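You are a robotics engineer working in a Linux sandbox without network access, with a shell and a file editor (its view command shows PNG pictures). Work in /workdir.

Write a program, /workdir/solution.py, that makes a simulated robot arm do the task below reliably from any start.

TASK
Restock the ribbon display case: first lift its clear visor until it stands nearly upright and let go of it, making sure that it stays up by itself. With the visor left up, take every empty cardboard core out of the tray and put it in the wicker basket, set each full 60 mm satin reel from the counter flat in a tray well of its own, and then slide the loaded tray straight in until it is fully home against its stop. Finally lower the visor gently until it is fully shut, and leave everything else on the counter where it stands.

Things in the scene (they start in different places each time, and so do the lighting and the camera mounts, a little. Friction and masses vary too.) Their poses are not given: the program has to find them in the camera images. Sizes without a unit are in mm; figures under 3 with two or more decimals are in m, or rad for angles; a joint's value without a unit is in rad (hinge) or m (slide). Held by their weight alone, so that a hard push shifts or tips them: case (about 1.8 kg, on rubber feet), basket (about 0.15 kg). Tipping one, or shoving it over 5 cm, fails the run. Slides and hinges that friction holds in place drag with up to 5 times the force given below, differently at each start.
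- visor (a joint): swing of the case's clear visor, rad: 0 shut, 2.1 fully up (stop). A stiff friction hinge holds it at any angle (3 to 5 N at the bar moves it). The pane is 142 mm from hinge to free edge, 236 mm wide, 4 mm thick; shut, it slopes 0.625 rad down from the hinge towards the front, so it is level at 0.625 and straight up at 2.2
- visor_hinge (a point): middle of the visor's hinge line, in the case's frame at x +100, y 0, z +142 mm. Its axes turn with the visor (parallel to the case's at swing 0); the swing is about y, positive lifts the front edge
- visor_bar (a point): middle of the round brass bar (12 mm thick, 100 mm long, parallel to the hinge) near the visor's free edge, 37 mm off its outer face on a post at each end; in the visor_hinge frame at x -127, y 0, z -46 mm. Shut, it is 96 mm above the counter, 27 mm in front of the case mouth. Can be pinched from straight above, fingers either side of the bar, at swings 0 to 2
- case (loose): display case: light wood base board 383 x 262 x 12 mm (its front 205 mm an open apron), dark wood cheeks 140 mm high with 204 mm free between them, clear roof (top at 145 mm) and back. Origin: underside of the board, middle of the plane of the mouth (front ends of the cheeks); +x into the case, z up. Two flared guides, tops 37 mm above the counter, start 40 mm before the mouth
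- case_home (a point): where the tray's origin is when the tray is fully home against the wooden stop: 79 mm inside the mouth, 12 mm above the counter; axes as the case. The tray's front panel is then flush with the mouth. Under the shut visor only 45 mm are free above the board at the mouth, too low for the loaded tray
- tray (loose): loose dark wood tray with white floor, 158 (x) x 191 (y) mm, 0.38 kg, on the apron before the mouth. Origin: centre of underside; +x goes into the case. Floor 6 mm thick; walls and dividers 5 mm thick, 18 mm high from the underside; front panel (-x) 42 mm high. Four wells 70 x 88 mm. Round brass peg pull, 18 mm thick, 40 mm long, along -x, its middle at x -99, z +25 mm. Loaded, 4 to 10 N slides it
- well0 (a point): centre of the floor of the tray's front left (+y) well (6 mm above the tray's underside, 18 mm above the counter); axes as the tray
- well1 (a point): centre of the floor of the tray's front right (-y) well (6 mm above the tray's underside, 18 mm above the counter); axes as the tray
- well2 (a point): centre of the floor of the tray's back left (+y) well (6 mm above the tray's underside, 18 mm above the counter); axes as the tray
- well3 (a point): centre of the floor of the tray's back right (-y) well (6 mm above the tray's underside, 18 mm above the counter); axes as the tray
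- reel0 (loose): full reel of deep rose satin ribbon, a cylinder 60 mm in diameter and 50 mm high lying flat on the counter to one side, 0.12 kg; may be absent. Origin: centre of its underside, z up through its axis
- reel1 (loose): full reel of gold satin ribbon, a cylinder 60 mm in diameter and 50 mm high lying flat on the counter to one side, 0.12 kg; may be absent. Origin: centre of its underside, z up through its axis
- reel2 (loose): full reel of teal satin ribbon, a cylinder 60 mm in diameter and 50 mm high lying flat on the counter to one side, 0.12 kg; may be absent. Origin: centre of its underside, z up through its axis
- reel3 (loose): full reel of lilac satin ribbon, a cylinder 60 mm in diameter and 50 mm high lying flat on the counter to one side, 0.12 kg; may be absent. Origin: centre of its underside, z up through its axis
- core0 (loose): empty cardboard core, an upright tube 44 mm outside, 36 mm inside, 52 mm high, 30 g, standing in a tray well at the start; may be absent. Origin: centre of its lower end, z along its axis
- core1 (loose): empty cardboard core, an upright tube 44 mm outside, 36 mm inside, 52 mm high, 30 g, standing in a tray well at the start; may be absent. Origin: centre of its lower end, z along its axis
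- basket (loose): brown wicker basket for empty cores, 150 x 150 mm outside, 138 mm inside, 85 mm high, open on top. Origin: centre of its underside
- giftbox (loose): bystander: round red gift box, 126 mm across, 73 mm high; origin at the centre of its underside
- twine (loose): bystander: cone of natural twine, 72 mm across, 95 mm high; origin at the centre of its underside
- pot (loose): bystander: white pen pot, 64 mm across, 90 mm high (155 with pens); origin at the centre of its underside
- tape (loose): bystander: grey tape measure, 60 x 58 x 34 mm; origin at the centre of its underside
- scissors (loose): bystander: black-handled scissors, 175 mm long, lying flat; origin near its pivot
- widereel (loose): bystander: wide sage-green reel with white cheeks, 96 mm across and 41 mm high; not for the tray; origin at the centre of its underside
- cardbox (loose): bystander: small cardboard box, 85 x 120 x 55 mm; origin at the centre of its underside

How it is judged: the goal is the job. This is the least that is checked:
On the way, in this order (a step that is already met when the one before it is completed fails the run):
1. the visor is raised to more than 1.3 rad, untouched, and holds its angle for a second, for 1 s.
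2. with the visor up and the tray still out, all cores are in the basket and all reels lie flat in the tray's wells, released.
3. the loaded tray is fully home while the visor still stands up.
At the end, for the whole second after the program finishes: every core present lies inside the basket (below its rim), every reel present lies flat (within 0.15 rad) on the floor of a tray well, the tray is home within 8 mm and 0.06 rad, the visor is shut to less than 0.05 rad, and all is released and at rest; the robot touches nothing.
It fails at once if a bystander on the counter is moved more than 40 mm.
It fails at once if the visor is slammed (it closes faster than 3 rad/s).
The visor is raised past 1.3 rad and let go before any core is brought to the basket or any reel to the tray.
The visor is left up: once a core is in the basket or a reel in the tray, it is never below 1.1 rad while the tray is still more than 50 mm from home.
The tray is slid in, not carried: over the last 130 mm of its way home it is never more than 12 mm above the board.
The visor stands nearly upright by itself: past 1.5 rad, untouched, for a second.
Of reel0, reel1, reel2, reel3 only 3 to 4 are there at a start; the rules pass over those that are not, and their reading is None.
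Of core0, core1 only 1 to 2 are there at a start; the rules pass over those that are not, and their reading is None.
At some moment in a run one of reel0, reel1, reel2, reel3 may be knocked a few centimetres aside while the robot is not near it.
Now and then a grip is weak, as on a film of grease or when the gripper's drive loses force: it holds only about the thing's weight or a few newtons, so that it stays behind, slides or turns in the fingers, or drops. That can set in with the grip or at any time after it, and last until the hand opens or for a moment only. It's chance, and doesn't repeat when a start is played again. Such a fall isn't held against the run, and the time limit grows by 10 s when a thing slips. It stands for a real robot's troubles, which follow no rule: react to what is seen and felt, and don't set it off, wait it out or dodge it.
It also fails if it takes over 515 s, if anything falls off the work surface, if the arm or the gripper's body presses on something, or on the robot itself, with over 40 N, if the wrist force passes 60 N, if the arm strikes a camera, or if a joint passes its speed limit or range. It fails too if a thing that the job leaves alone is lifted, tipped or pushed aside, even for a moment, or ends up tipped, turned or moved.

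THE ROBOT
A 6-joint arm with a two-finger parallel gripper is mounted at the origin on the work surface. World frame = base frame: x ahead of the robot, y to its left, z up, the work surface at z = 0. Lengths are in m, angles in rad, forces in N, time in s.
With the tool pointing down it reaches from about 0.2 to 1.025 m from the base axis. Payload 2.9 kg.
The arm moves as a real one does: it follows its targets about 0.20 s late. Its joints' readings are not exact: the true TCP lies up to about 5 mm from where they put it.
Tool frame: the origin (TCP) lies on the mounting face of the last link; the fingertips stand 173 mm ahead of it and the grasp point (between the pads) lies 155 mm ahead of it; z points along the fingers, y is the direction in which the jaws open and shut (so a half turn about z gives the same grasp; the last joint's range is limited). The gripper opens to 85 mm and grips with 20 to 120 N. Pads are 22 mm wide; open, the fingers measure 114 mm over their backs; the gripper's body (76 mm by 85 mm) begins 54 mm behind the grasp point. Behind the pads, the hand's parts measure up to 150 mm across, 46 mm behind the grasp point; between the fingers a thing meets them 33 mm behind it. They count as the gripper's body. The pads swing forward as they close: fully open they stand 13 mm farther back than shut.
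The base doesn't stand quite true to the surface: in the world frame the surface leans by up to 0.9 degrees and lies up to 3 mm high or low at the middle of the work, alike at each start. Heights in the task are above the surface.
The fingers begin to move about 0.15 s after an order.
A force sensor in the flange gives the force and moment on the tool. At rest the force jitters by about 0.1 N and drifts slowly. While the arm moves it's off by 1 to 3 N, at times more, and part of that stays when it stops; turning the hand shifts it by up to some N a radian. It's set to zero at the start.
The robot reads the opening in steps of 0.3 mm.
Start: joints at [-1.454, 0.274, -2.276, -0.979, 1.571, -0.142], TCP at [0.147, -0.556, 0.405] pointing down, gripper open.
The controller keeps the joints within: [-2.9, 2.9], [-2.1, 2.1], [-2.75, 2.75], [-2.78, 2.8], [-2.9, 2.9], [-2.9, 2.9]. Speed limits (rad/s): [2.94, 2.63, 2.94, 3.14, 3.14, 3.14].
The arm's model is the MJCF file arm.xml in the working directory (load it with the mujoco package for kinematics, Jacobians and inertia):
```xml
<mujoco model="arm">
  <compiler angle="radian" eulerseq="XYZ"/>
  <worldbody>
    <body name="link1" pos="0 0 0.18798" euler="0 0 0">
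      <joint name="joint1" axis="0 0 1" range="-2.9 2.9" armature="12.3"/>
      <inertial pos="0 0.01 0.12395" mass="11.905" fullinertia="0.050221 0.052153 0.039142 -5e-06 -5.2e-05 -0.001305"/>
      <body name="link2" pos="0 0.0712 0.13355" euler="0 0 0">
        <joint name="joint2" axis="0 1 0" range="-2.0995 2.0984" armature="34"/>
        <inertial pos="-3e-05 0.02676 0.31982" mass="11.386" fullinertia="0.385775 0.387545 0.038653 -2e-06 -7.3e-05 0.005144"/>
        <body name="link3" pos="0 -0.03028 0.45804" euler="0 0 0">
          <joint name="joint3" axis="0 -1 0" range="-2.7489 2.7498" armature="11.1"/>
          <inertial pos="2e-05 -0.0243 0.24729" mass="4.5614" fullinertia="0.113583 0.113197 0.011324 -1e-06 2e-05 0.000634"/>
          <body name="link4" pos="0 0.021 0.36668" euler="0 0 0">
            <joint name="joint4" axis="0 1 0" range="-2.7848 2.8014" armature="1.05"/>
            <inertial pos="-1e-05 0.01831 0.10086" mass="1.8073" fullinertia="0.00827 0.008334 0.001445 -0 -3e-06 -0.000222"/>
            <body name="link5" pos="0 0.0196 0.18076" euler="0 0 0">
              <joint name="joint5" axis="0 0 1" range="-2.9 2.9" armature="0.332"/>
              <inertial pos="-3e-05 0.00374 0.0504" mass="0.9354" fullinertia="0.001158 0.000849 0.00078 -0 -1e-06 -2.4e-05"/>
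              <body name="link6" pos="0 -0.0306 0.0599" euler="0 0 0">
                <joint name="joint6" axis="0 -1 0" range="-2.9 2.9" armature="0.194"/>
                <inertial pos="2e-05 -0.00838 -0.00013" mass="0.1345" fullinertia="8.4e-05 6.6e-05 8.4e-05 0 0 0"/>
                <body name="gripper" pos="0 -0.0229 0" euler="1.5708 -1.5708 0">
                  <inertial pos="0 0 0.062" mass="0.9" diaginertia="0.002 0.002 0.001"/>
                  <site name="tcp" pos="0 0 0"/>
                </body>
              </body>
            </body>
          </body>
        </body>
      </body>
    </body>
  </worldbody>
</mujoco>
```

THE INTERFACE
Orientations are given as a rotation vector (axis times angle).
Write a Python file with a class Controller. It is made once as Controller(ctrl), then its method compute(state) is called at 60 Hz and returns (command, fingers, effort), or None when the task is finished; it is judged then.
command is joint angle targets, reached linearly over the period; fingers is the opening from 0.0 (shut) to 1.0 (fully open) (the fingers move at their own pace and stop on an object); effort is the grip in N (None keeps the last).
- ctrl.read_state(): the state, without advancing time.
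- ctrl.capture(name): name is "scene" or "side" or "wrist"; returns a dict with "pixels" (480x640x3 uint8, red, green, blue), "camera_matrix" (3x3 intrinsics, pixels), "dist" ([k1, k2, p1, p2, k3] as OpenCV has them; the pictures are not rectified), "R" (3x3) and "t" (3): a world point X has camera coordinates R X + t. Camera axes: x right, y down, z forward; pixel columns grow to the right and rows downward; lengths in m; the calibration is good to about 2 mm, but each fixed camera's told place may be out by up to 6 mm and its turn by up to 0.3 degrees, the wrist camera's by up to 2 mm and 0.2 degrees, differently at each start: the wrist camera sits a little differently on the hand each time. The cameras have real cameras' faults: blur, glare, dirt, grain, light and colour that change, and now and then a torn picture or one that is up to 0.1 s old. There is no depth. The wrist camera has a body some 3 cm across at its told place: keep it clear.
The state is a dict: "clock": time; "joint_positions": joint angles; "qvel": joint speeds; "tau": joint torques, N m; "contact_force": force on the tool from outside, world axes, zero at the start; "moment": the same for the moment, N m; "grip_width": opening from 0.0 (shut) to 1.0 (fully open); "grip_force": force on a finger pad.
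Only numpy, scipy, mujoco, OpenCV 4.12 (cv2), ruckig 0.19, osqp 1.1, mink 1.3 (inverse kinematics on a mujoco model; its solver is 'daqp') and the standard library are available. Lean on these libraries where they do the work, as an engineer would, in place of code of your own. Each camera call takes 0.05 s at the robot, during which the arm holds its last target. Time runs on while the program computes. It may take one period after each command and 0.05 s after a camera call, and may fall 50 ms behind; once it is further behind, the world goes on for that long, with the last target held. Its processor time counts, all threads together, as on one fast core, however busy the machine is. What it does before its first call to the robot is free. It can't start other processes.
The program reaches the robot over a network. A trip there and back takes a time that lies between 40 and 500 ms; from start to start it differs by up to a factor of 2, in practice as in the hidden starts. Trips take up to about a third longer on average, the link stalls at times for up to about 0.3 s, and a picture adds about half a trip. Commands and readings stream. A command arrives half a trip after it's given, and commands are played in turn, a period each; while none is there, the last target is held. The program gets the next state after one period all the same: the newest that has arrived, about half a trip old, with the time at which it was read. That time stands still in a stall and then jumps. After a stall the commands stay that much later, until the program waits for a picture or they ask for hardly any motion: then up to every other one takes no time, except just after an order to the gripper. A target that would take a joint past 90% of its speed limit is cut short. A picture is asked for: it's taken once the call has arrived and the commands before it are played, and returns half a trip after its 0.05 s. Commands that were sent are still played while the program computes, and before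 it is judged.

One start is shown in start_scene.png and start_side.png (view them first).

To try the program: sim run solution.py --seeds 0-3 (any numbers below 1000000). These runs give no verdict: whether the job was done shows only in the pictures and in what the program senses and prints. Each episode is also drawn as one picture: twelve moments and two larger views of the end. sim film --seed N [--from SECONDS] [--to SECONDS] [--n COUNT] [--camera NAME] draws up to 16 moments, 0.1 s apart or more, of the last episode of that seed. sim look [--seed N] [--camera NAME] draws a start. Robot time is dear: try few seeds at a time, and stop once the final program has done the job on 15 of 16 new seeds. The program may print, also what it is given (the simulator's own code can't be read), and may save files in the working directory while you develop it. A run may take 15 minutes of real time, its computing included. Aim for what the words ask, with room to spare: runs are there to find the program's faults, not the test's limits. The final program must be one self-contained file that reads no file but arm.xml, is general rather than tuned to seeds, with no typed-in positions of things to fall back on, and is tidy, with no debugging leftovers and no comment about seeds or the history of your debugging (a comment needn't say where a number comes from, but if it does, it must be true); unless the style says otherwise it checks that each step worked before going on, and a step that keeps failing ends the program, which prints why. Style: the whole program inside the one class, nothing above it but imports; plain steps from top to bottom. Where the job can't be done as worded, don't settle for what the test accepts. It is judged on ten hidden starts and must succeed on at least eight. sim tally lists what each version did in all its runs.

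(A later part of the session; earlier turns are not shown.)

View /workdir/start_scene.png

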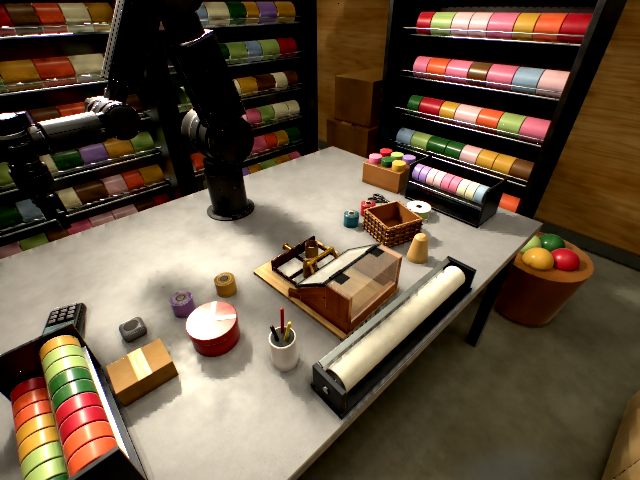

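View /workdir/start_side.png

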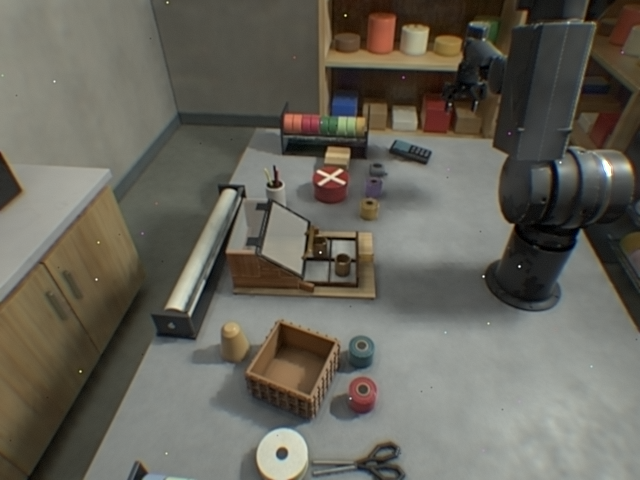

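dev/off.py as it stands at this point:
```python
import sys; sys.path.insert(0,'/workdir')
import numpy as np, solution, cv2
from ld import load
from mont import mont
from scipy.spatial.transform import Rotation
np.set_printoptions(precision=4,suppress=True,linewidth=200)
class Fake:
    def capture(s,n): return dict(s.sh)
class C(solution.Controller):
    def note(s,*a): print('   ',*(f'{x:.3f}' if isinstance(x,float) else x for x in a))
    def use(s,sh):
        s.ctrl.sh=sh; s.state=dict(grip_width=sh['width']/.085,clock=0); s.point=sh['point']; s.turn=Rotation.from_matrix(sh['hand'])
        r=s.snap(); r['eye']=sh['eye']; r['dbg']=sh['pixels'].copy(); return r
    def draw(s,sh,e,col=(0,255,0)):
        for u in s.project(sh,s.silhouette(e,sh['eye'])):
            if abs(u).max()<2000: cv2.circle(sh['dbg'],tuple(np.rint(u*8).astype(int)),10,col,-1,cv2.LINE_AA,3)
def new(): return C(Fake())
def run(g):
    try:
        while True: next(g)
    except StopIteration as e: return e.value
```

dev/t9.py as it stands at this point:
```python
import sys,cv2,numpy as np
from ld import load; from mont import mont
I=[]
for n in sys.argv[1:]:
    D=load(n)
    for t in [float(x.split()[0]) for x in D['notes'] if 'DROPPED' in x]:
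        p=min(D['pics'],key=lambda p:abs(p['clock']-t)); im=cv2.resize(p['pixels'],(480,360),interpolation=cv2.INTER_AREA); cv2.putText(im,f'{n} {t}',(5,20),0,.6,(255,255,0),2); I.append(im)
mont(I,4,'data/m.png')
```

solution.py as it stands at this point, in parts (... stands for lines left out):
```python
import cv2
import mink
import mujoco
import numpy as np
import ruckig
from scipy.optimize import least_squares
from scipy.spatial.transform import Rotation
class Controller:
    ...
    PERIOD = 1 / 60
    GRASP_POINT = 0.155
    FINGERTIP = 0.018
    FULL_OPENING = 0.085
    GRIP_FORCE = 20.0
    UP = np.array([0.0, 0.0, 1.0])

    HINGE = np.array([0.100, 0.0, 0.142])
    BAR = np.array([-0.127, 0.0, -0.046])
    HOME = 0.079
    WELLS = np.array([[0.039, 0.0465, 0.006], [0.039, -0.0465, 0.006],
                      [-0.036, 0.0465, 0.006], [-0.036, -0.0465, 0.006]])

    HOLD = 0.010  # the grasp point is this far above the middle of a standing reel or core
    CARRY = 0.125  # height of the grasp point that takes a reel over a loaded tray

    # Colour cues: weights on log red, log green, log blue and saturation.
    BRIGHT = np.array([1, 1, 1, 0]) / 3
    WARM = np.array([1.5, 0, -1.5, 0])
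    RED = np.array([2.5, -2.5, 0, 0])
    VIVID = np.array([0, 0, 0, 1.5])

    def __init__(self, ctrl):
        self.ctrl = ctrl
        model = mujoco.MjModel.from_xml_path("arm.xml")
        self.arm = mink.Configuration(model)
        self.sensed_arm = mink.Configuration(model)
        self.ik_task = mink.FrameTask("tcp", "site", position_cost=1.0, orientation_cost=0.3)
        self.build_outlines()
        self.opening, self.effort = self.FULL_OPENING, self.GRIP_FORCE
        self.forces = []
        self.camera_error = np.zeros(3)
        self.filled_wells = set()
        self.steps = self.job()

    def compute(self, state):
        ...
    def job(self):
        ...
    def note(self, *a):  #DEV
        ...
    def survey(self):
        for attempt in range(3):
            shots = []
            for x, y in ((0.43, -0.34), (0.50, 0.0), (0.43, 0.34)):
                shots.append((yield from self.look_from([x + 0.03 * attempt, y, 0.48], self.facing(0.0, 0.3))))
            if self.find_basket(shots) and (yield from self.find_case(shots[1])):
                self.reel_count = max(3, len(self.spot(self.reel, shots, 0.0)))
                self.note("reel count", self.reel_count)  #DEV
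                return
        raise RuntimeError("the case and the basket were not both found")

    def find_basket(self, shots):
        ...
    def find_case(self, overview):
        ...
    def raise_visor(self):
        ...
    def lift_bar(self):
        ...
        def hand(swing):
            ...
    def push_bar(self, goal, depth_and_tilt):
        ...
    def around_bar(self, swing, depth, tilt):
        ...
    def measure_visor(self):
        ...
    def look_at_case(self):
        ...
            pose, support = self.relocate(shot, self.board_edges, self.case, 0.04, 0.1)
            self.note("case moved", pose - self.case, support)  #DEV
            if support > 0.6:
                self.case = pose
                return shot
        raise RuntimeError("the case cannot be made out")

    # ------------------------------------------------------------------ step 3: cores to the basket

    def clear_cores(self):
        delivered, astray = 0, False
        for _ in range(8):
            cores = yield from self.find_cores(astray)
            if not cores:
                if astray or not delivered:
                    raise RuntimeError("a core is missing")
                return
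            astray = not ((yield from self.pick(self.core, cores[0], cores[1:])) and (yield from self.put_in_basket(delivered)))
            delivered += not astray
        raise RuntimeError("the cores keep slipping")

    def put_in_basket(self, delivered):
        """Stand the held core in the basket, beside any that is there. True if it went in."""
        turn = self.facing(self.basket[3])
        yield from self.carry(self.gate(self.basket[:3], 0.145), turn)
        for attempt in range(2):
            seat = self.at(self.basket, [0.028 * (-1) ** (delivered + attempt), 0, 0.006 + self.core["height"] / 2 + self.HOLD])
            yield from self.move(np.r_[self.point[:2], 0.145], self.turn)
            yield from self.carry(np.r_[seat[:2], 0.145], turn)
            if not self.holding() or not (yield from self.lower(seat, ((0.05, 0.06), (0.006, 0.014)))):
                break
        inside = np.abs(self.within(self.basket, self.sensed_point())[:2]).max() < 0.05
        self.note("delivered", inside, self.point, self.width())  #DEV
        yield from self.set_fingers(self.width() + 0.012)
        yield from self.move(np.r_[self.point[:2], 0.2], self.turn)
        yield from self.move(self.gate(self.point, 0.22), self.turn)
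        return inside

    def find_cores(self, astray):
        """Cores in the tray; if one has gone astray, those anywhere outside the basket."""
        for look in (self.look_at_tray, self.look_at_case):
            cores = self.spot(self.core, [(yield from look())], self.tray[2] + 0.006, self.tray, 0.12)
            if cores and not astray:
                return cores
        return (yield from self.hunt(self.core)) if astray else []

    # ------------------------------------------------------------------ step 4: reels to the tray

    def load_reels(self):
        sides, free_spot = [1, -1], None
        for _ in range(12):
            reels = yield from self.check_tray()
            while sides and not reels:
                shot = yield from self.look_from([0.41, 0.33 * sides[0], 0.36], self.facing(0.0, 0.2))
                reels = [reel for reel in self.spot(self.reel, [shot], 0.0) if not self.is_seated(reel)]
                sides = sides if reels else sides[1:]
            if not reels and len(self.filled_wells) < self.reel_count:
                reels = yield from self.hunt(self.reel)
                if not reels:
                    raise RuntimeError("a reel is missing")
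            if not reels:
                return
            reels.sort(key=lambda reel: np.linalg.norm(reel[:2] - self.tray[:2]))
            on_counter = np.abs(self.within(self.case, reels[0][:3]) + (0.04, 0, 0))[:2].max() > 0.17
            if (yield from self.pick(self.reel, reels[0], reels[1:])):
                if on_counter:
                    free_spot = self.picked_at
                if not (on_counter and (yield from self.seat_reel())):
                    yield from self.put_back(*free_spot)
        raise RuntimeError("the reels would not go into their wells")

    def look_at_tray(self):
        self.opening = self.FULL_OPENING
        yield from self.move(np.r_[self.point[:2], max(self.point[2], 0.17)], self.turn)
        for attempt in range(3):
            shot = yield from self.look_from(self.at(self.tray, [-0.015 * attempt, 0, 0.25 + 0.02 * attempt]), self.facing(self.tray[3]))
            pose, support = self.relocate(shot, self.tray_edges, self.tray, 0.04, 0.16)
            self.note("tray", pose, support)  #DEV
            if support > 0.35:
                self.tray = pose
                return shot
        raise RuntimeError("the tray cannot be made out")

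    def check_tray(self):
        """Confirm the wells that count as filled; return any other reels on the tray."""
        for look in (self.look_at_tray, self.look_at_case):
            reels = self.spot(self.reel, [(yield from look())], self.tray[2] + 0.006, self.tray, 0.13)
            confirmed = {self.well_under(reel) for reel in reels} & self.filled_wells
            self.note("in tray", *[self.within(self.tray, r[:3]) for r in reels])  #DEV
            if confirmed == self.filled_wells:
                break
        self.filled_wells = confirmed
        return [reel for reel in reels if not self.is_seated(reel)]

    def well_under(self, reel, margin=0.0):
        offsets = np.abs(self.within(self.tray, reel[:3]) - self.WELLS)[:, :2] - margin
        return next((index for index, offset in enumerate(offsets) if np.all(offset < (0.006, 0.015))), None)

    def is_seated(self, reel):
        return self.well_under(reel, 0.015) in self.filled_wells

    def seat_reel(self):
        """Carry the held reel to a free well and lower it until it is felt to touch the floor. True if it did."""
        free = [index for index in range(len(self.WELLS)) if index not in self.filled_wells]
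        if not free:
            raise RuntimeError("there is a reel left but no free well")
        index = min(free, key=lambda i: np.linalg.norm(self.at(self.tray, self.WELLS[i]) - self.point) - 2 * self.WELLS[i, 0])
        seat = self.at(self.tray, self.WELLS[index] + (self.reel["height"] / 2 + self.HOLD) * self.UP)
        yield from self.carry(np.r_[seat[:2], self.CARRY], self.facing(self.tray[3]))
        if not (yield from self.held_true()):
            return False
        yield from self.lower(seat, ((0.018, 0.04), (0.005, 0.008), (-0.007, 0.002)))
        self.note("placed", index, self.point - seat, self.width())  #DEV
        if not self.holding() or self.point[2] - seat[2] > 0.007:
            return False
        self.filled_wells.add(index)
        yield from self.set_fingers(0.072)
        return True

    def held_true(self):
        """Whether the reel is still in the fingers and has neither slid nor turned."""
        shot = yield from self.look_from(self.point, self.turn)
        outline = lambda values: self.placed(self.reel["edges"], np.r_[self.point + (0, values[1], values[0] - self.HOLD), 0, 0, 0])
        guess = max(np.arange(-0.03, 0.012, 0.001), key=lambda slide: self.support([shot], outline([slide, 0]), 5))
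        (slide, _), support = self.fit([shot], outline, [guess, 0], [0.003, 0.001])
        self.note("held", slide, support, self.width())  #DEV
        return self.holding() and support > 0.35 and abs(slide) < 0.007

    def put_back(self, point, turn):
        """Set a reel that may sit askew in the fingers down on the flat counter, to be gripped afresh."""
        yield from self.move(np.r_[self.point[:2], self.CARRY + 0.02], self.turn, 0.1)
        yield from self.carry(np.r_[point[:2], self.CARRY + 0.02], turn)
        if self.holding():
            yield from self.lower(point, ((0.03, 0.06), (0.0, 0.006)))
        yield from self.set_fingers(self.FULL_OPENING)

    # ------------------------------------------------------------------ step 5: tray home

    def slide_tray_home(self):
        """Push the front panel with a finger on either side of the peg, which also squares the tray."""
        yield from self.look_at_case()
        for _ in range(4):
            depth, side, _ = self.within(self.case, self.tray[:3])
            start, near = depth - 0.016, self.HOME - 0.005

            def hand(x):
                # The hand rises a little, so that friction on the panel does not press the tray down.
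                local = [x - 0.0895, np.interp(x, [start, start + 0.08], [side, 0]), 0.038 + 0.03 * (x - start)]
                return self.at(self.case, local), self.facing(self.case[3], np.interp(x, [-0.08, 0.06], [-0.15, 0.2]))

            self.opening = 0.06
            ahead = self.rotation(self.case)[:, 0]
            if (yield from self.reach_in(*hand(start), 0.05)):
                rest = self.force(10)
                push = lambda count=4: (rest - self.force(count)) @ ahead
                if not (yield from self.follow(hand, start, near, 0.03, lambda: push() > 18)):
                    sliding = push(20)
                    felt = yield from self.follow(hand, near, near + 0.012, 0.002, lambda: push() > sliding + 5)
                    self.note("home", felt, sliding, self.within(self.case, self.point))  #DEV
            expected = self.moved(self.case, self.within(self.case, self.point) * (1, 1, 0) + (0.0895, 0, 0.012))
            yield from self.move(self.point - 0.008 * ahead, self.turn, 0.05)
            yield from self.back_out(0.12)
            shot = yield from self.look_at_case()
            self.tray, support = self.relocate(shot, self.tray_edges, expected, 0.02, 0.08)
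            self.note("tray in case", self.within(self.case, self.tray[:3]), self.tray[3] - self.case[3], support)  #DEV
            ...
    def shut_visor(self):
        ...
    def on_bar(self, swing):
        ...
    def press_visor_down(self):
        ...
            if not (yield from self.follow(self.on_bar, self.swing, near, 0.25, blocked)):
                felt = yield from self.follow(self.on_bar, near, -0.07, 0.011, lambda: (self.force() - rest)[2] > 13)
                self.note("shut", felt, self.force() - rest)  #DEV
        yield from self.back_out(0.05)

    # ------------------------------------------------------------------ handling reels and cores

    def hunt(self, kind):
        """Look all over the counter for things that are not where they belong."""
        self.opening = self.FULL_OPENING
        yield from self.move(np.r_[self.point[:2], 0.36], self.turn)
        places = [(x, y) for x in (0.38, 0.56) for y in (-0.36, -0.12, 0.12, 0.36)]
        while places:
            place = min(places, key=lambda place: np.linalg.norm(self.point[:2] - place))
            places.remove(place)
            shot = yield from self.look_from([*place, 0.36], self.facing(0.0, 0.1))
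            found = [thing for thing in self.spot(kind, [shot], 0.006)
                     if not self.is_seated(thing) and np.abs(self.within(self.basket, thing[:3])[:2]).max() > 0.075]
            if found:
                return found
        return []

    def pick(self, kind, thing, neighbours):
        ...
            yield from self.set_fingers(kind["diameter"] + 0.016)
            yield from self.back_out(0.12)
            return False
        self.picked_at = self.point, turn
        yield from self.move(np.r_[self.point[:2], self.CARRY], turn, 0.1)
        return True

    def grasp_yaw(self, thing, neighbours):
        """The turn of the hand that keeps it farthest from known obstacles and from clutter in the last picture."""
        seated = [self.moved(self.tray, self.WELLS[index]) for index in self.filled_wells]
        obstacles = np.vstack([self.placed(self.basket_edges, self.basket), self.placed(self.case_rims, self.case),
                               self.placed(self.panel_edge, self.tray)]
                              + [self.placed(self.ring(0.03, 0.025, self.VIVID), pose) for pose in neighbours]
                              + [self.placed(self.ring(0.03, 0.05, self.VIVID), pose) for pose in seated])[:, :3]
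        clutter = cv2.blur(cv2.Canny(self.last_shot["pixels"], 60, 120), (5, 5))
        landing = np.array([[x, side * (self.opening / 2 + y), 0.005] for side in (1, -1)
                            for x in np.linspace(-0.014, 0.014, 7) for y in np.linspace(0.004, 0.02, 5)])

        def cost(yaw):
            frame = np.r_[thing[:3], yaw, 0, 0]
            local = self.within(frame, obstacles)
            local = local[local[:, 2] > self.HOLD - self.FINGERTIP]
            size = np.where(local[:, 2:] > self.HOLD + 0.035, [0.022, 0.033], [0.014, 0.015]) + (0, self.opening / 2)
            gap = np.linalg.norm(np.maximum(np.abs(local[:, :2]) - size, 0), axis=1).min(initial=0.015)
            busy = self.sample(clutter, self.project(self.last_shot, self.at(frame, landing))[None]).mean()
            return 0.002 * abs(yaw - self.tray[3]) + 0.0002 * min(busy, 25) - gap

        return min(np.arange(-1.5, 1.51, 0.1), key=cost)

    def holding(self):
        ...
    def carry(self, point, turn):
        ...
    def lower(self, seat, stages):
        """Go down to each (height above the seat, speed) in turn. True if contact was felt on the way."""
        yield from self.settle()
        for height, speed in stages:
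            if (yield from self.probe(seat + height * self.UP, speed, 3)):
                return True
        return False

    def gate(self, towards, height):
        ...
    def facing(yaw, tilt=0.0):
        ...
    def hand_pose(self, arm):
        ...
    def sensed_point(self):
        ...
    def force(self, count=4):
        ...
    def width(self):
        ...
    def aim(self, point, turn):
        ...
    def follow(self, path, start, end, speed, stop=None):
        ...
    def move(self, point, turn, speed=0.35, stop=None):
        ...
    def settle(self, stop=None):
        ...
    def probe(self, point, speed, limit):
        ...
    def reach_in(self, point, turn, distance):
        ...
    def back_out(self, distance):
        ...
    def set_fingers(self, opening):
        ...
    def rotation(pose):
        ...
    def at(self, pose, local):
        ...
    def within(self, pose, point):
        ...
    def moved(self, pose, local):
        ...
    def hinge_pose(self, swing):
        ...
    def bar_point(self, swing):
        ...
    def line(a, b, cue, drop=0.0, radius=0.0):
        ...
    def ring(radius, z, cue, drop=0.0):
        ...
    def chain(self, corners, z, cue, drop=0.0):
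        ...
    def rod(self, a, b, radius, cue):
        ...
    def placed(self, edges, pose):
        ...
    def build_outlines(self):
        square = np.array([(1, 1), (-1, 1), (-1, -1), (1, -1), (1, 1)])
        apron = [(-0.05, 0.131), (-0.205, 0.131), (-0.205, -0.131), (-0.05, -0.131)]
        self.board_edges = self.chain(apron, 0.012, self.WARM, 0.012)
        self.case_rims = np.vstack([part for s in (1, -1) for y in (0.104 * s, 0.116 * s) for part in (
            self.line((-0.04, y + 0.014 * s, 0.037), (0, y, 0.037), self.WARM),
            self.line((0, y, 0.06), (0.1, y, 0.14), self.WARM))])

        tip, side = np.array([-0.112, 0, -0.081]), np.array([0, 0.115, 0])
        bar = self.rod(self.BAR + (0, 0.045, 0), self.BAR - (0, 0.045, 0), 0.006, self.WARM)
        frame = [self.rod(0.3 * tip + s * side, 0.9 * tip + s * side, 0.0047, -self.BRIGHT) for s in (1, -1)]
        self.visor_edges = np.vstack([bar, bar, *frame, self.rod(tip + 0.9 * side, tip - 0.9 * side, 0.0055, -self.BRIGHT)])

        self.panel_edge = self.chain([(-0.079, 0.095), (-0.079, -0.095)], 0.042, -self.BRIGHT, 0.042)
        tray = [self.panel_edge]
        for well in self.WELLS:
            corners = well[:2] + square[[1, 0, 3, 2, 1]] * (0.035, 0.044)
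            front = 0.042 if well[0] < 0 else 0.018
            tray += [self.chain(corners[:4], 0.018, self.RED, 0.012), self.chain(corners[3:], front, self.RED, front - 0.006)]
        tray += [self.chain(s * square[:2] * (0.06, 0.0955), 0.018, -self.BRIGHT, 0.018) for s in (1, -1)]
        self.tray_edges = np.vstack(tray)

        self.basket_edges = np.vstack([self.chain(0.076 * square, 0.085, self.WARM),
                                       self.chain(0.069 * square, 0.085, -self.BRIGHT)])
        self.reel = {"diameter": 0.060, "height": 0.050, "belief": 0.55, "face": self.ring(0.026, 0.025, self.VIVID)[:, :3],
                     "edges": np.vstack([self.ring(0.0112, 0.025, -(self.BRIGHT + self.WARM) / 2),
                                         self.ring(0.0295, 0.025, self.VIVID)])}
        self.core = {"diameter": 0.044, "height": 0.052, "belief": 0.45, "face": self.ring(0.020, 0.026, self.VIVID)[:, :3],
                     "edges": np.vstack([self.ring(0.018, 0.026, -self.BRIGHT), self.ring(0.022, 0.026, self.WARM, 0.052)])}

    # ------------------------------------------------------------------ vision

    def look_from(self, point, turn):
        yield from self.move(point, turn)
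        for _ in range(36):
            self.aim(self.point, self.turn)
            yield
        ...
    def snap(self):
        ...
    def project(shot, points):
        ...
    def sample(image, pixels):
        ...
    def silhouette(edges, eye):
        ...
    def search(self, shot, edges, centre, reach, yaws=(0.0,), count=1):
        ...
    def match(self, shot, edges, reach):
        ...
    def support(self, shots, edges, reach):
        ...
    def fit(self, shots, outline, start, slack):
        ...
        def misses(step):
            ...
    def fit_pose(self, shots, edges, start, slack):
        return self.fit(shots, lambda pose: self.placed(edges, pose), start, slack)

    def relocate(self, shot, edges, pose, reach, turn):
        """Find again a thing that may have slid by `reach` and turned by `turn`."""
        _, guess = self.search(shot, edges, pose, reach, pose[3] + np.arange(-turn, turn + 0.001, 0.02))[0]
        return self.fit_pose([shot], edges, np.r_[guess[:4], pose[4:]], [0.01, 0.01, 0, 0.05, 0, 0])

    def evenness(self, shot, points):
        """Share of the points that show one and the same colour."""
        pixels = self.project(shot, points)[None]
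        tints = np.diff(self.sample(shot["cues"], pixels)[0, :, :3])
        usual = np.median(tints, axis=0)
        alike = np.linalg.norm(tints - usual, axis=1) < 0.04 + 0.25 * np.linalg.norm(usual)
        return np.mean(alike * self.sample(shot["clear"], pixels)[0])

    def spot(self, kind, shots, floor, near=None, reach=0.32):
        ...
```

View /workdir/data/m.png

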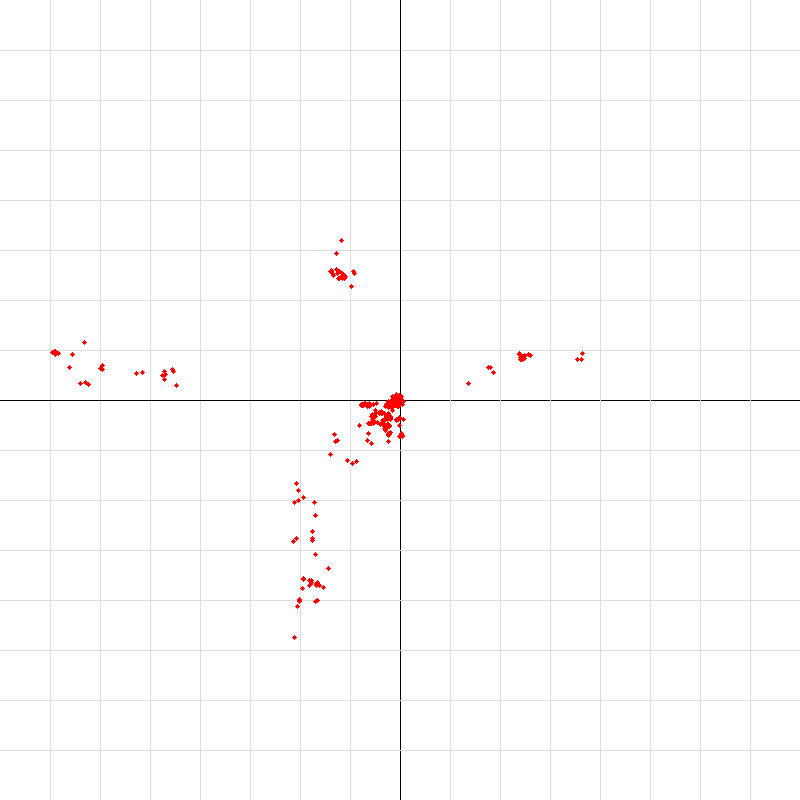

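```bash
cd /workdir && python - <<'E'
s=open('solution.py').read()
def sub(a,b,new):
    global s
    i=s.index(a); j=s.index(b,i); s=s[:i]+new+s[j:]
def rep(a,b):
    global s
    assert s.count(a)==1,(a,s.count(a)); s=s.replace(a,b)

sub("    # ------------------------------------------------------------------ step 3","    # ------------------------------------------------------------------ step 5",'''    # ------------------------------------------------------------------ step 3: cores to the basket

    def clear_cores(self):
        count, delivered, fell_at_basket = 1, 0, False
        for _ in range(8):
            cores = yield from self.cores_in_tray()
            count = max(count, delivered + len(cores))
            if not cores and delivered < count:
                cores = yield from self.hunt([self.core, self.lying_core])
                if not cores and not fell_at_basket:
                    raise RuntimeError("a core is missing")
            if not cores:
                return
            if (yield from self.pick(cores)):
                if (yield from self.put_in_basket(cores[0][0], delivered)):
                    delivered += 1
                else:
                    fell_at_basket = np.linalg.norm((self.point - self.basket[:3])[:2]) < 0.09
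        raise RuntimeError("the cores keep slipping")

    def cores_in_tray(self):
        for look in (self.look_at_tray, self.look_at_case):
            things = self.spot([self.reel, self.core], [(yield from look())], self.tray[2] + 0.006, self.tray, 0.12)
            cores = [(kind, pose) for kind, pose in things if kind is self.core]
            if cores:
                return cores
        return []

    def put_in_basket(self, kind, delivered):
        """Set the held core down in the basket, beside any that is there. False if it fell on the way."""
        turn = self.facing(self.basket[3])
        yield from self.carry(self.gate(self.basket[:3], 0.145), turn)
        for attempt in range(2):
            seat = self.at(self.basket, [0.028 * (-1) ** (delivered + attempt), 0, 0.006 + kind["height"] / 2 + kind["hold"]])
            yield from self.carry(np.r_[self.point[:2], 0.145], self.turn)
            yield from self.carry(np.r_[seat[:2], 0.145], turn)
            yield from self.settle()
            if not attempt and not self.holding():
                return False
            if not (yield from self.lower(seat, ((0.05, 0.06), (0.006, 0.014)))):
                break
        self.note("delivered", self.point, self.width())  #DEV
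        yield from self.set_fingers(self.width() + 0.012)
        yield from self.move(np.r_[self.point[:2], 0.2], self.turn)
        yield from self.move(self.gate(self.point, 0.22), self.turn)
        return True

    # ------------------------------------------------------------------ step 4: reels to the tray

    def load_reels(self):
        sides, free_spot = [1, -1], None
        for _ in range(12):
            reels = yield from self.check_tray()
            while sides and not reels:
                shot = yield from self.look_from([0.41, 0.33 * sides[0], 0.36], self.facing(0.0, 0.2))
                reels = self.out_of_place(self.spot([self.reel], [shot], 0.0))
                sides = sides if reels else sides[1:]
            if not reels and len(self.filled_wells) < self.reel_count:
                reels = yield from self.hunt(self.reel_kinds)
                if not reels:
                    raise RuntimeError("a reel is missing")
            if not reels:
                return
            kind, pose = reels[0]
            if not (yield from self.pick(reels)):
                continue
            x, y, _ = self.within(self.case, pose[:3])
            if kind is self.lying_reel:
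                yield from self.stand_up((free_spot or self.picked_at)[0])
            elif free_spot and x > -0.23 and abs(y) < 0.155:
                yield from self.put_back(*free_spot)
            else:
                free_spot = self.picked_at
                if not (yield from self.seat_reel()):
                    yield from self.put_back(*free_spot)
        raise RuntimeError("the reels would not go into their wells")

    def look_at_tray(self):
        self.opening = self.FULL_OPENING
        yield from self.move(np.r_[self.point[:2], max(self.point[2], 0.17)], self.turn)
        for attempt in range(3):
            above = self.at(self.tray, [-0.015 * attempt, 0, 0.25 + 0.02 * attempt])
            shot = yield from self.look_from(above, self.facing(self.tray[3]))
            pose, support = self.relocate(shot, self.tray_edges, self.tray, 0.04, 0.16)
            self.note("tray", pose, support)  #DEV
            if support > 0.3:
                self.tray = pose
                return shot
        raise RuntimeError("the tray cannot be made out")

    def check_tray(self):
        """See which wells are taken, confirm those that count as filled, and return any other reels on the tray."""
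        floor = self.tray[2] + 0.006
        for look in (self.look_at_tray, self.look_at_case):
            shot = yield from look()
            reels = self.spot([self.reel], [shot], floor, self.tray, 0.13)
            coloured = {index for index, well in enumerate(self.WELLS) if not self.shows_white(shot, well)}
            self.taken_wells = coloured | {self.well_under(pose) for _, pose in reels} - {None}
            self.note("in tray", self.taken_wells, *[self.within(self.tray, r[:3]) for _, r in reels])  #DEV
            if self.taken_wells == self.filled_wells:
                return self.out_of_place(reels)
        self.filled_wells &= self.taken_wells
        return self.out_of_place(self.spot(self.reel_kinds, [shot], floor, self.tray, 0.13))

    def shows_white(self, shot, well):
        points = self.at(self.tray, well + self.ring(0.021, 0.04, self.VIVID)[:, :3])
        return np.linalg.norm(np.median(self.tints(shot, points), axis=0) - self.FLOOR_TINT) < 0.12

    def well_under(self, pose):
        offsets = np.abs(self.within(self.tray, pose[:3]) - self.WELLS)[:, :2]
        return next((index for index, offset in enumerate(offsets) if np.all(offset < (0.021, 0.03))), None)

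    def seat_reel(self):
        """Carry the held reel to a free well and lower it until it touches. True if that was at the floor's height."""
        free = [index for index in range(len(self.WELLS)) if index not in self.taken_wells]
        if not free:
            raise RuntimeError("there is a reel left but no free well")
        index = min(free, key=lambda i: np.linalg.norm(self.at(self.tray, self.WELLS[i]) - self.point) - 2 * self.WELLS[i, 0])
        seat = self.at(self.tray, self.WELLS[index] + (self.reel["height"] / 2 + self.reel["hold"]) * self.UP)
        yield from self.carry(np.r_[seat[:2], self.CARRY], self.facing(self.tray[3]))
        yield from self.lower(seat, ((0.026, 0.04), (0.005, 0.008), (-0.007, 0.002)))
        self.note("placed", index, self.point - seat, self.width())  #DEV
        if not self.holding() or self.point[2] - seat[2] > 0.007:
            return False
        self.filled_wells.add(index)
        yield from self.set_fingers(0.072)
        return True

    def put_back(self, point, turn):
        """Set a reel that may sit askew in the fingers down on the flat counter, to be gripped afresh."""
        yield from self.carry(np.r_[self.point[:2], self.CARRY + 0.02], self.turn)
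        yield from self.carry(np.r_[point[:2], self.CARRY + 0.02], turn)
        yield from self.lower(point, ((0.03, 0.06), (0.0, 0.006)))
        yield from self.set_fingers(self.FULL_OPENING)

    def stand_up(self, free_point):
        """Lean the hand sideways until the reel held on its side is past tipping, and let it fall on its face."""
        bearing, lean = np.arctan2(free_point[1], free_point[0]), 1.0
        height = (self.reel["diameter"] * np.cos(lean) + self.reel["height"] * np.sin(lean)) / 2
        seat = np.array([0.47 * np.cos(bearing), 0.47 * np.sin(bearing), height])
        yaw, above = bearing + 1.27 * np.sign(bearing), np.r_[seat[:2], self.CARRY + 0.02]
        yield from self.carry(np.r_[self.point[:2], above[2]], self.turn)
        for turn in (self.facing(bearing / 2), self.facing(yaw), self.facing(yaw, lean)):
            yield from self.carry(above, turn)
        touched = yield from self.lower(seat, ((0.02, 0.04), (0.006, 0.008), (-0.012, 0.004)))
        self.note("stood", touched, self.point - seat, self.width())  #DEV
        yield from self.set_fingers(self.FULL_OPENING)
        yield from self.move(self.point - self.turn.apply([0, 0, 0.07]), self.turn, 0.04)
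        yield from self.move(np.r_[self.point[:2], 0.2], self.turn)
        yield from self.move(np.r_[seat[:2], 0.2], self.facing(bearing))

''')
rep("        sides, free_spot = [1, -1], None\n","        sides, free_spot = [1, -1], None\n")

sub("    def hunt(self, kind):","    def grasp_yaw(",'''    def out_of_place(self, things):
        """The things that are neither in the basket nor in a filled well, nearest to the tray first."""
        loose = [(kind, pose) for kind, pose in things if self.well_under(pose) not in self.filled_wells
                 and np.abs(self.within(self.basket, pose[:3])[:2]).max() > 0.075]
        return sorted(loose, key=lambda thing: np.linalg.norm(thing[1][:2] - self.tray[:2]))

    def hunt(self, kinds):
        """Look all over the counter for things of these kinds that are not where they belong."""
        self.opening = self.FULL_OPENING
        yield from self.move(np.r_[self.point[:2], 0.36], self.turn)
        others = [] if kinds is self.reel_kinds else [self.reel]
        places = [(x, y) for x in (0.42, 0.56, 0.70) for y in (-0.4, -0.2, 0.0, 0.2, 0.4) if x < 0.6 or y]
        while places:
            place = min(places, key=lambda place: np.linalg.norm(self.point[:2] - place))
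            places.remove(place)
            shot = yield from self.look_from([*place, 0.36], self.facing(0.0, 0.25))
            things = self.out_of_place(self.spot(others + kinds, [shot], 0.006, None, 0.2))
            if found := [(kind, pose) for kind, pose in things if not others or kind is not self.reel]:
                return found
        return []

    def pick(self, things):
        """Measure the first of the things from two heights, grip it and lift it. True if it was gripped."""
        kind, pose = things[0]
        self.opening = kind["diameter"] + 0.016
        yaw = pose[3] if kind["lying"] else self.grasp_yaw(pose, [other for _, other in things[1:]])
        shots = [(yield from self.look_from(self.at(np.r_[pose[:3], yaw, 0, 0], [-0.03, 0, 0.18]), self.facing(yaw)))]
        found = self.spot([kind], shots, pose[2] - kind["height"] / 2, pose, 0.025)
        if not found:
            self.false_sightings.append(pose[:2])
            return False
        pose = found[0][1]
        turn = self.facing(yaw + kind["lying"] * np.arctan(np.tan(pose[3] - yaw)))
        shots.append((yield from self.look_from(pose[:3] + 0.075 * self.UP, turn)))
        pose, support = self.fit_pose(shots, kind["edges"], pose, [0.01, 0.01, 0.01, 0, 0, 0])
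        self.note("thing", kind["height"], kind["lying"], pose, support, yaw)  #DEV
        middle = np.r_[pose[:2], max(pose[2], kind["height"] / 2 - 0.008)]
        blocked = yield from self.probe(middle + kind["hold"] * self.UP, 0.04, 6)
        if not blocked:
            yield from self.set_fingers(0.0)
            self.note("grip", self.width())  #DEV
        if blocked or abs(self.width() - kind["diameter"]) > 0.005:
            yield from self.set_fingers(kind["diameter"] + 0.016)
            yield from self.back_out(0.12)
            return False
        self.picked_at = self.point, turn
        yield from self.move(np.r_[self.point[:2], self.CARRY], turn, 0.1)
        return True

''')
rep("local[:, 2] > self.HOLD - self.FINGERTIP]","local[:, 2] > -0.008]")
rep("local[:, 2:] > self.HOLD + 0.035","local[:, 2:] > 0.045")
rep('''        """Go down to each (height above the seat, speed) in turn. True if contact was felt on the way."""
        yield from self.settle()
        for height, speed in stages:
            if (yield''','''        """Take the held thing down to each (height above the seat, speed) in turn. True if it touched on the way."""
        yield from self.settle()
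        for height, speed in stages:
            if self.holding() and (yield''')
rep("    HOLD = 0.010  # the grasp point is this far above the middle of a standing reel or core\n","")
rep("    VIVID = np.array([0, 0, 0, 1.5])\n","    VIVID = np.array([0, 0, 0, 1.5])\n    FLOOR_TINT = np.array([-0.03, -0.025])  # the tray's floor is a slightly warm white\n")
rep("        self.filled_wells = set()\n","        self.filled_wells = set()\n        self.false_sightings = []\n")
rep("len(self.spot(self.reel, shots, 0.0))","len(self.spot([self.reel], shots, 0.0))")
sub('        self.reel = {"diameter"','    # ------------------------------------------------------------------ vision','''
        hub = self.ring(0.0112, 0.025, -(self.BRIGHT + self.WARM) / 2)
        self.reel = self.standing(0.060, 0.050, 0.55, [hub, self.ring(0.0295, 0.025, self.VIVID)], [0.026])
        self.core = self.standing(0.044, 0.052, 0.45, [self.ring(0.018, 0.026, -self.BRIGHT),
                                                       self.ring(0.022, 0.026, self.WARM, 0.052)], [0.020])
        upturned = self.standing(0.060, 0.050, 0.7, np.split(self.ring(0.030, 0.025, self.VIVID, 0.05), 4), [0.008, 0.022])
        self.lying_reel, self.lying_core = self.lying(0.060, 0.050, 0.003), self.lying(0.044, 0.052, 0.007)
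        self.reel_kinds = [self.reel, upturned, self.lying_reel]

    def standing(self, diameter, height, belief, parts, face_radii):
        """A kind of thing: `hold` is the grasp point's height above its middle, `face` a patch of one colour."""
        face = np.vstack([self.ring(radius, height / 2, self.VIVID)[:, :3] for radius in face_radii])
        return {"diameter": diameter, "height": height, "hold": 0.010, "lying": False,
                "belief": belief, "parts": parts, "edges": np.vstack(parts), "face": face}

    def lying(self, diameter, length, hold):
        """A cylinder on its side, with its axis along x."""
        radius, angle = diameter / 2, np.linspace(-1.1, 1.1, 12)
        y, z, zero = radius * np.sin(angle), radius * np.cos(angle), np.zeros(12)
        end = np.c_[zero + length / 2, y, z, zero, z / radius, -y / radius, zero, zero, -2 * z, zero, np.tile(self.VIVID, (12, 1))]
        flank = self.line((-length / 2, 0, 0), (length / 2, 0, 0), self.VIVID, radius=radius)
        parts = [self.placed(part, np.r_[0, 0, 0, yaw, 0, 0]) for part in (end, flank) for yaw in (0, np.pi)]
        face = np.vstack([end[2:-2, :3] * (share, 1, 1) for share in (-0.75, -0.25, 0.25, 0.75)])
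        return {"diameter": diameter, "height": diameter, "hold": hold, "lying": True,
                "belief": 0.6, "parts": parts, "edges": np.vstack(parts), "face": face}

''')
s=s[:s.index("    def evenness(")]+'''    def tints(self, shot, points):
        """The colours at some points, whatever their brightness."""
        return np.diff(self.sample(shot["cues"], self.project(shot, points)[None])[0, :, :3])

    def evenness(self, shot, points):
        """Share of the points that show one and the same colour."""
        tints = self.tints(shot, points)
        usual = np.median(tints, axis=0)
        alike = np.linalg.norm(tints - usual, axis=1) < 0.04 + 0.25 * np.linalg.norm(usual)
        return np.mean(alike * self.sample(shot["clear"], self.project(shot, points)[None])[0])

    def spot(self, kinds, shots, floor, near=None, reach=0.32):
        """(kind, pose) of the things that rest at about the height `floor`. Where two kinds fit, the first counts."""
        things = []
        for kind, shot in itertools.product(kinds, shots):
            centre = np.r_[(shot["eye"] if near is None else near)[:2], floor + kind["height"] / 2]
            yaws = np.arange(-1.5, 1.6, 0.13) if kind["lying"] else (0.0,)
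            for score, guess in self.search(shot, kind["edges"], centre, reach, yaws, 7):
                if score < 0.22:
                    break
                pose, _ = self.fit_pose([shot], kind["edges"], guess, [0.01, 0.01, 0, 0.1 * kind["lying"], 0, 0])
                parts = [self.support([shot], self.placed(part, pose), 2.5 + 1.5 * kind["lying"]) for part in kind["parts"]]
                belief = np.mean(parts) * self.evenness(shot, self.at(pose, kind["face"]))
                self.note("  spot", kind["height"], len(parts), score, pose, belief, *parts)  #DEV
                new = all(np.linalg.norm(pose[:2] - other[:2]) > 0.035 for _, other in things)
                misses = sum(np.linalg.norm(pose[:2] - place) < 0.02 for place in self.false_sightings)
                if belief > kind["belief"] and min(parts) > 0.3 and new and misses < 2:
                    things.append((kind, pose))
        return things
'''
s="import itertools\n\n"+s
open('solution.py','w').write(s)
E
cat > dev/t15.py <<'E'
from off import *
import sys
from multiprocessing import Pool
def job(n):
    cv2.setNumThreads(1)
    D=load(n); s=new(); s.note=lambda *a:0; I=[]
    K=s.reel_kinds+[s.core,s.lying_core]; col=[(0,255,0),(255,255,0),(0,255,255),(255,0,0),(255,0,255)]
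    for t in [float(x.split()[0]) for x in D['notes'] if 'DROPPED' in x]:
        p=min(D['pics'],key=lambda p:abs(p['clock']-t)); sh=s.use(p)
        for k,pose in s.spot(K,[sh],.006,None,.22): s.draw(sh,s.placed(k['edges'],pose),col[[k is a for a in K].index(True)])
        I.append(cv2.resize(sh['dbg'],(480,360),interpolation=cv2.INTER_AREA))
    return I
with Pool(4) as P: mont(sum(P.map(job,[32391,32394,32395,32397]),[]),4,'data/m.png')
E
time python dev/t15.py
```

View /workdir/data/m.png

```text

real	0m6.484s
user	0m19.337s
sys	0m0.337s
```

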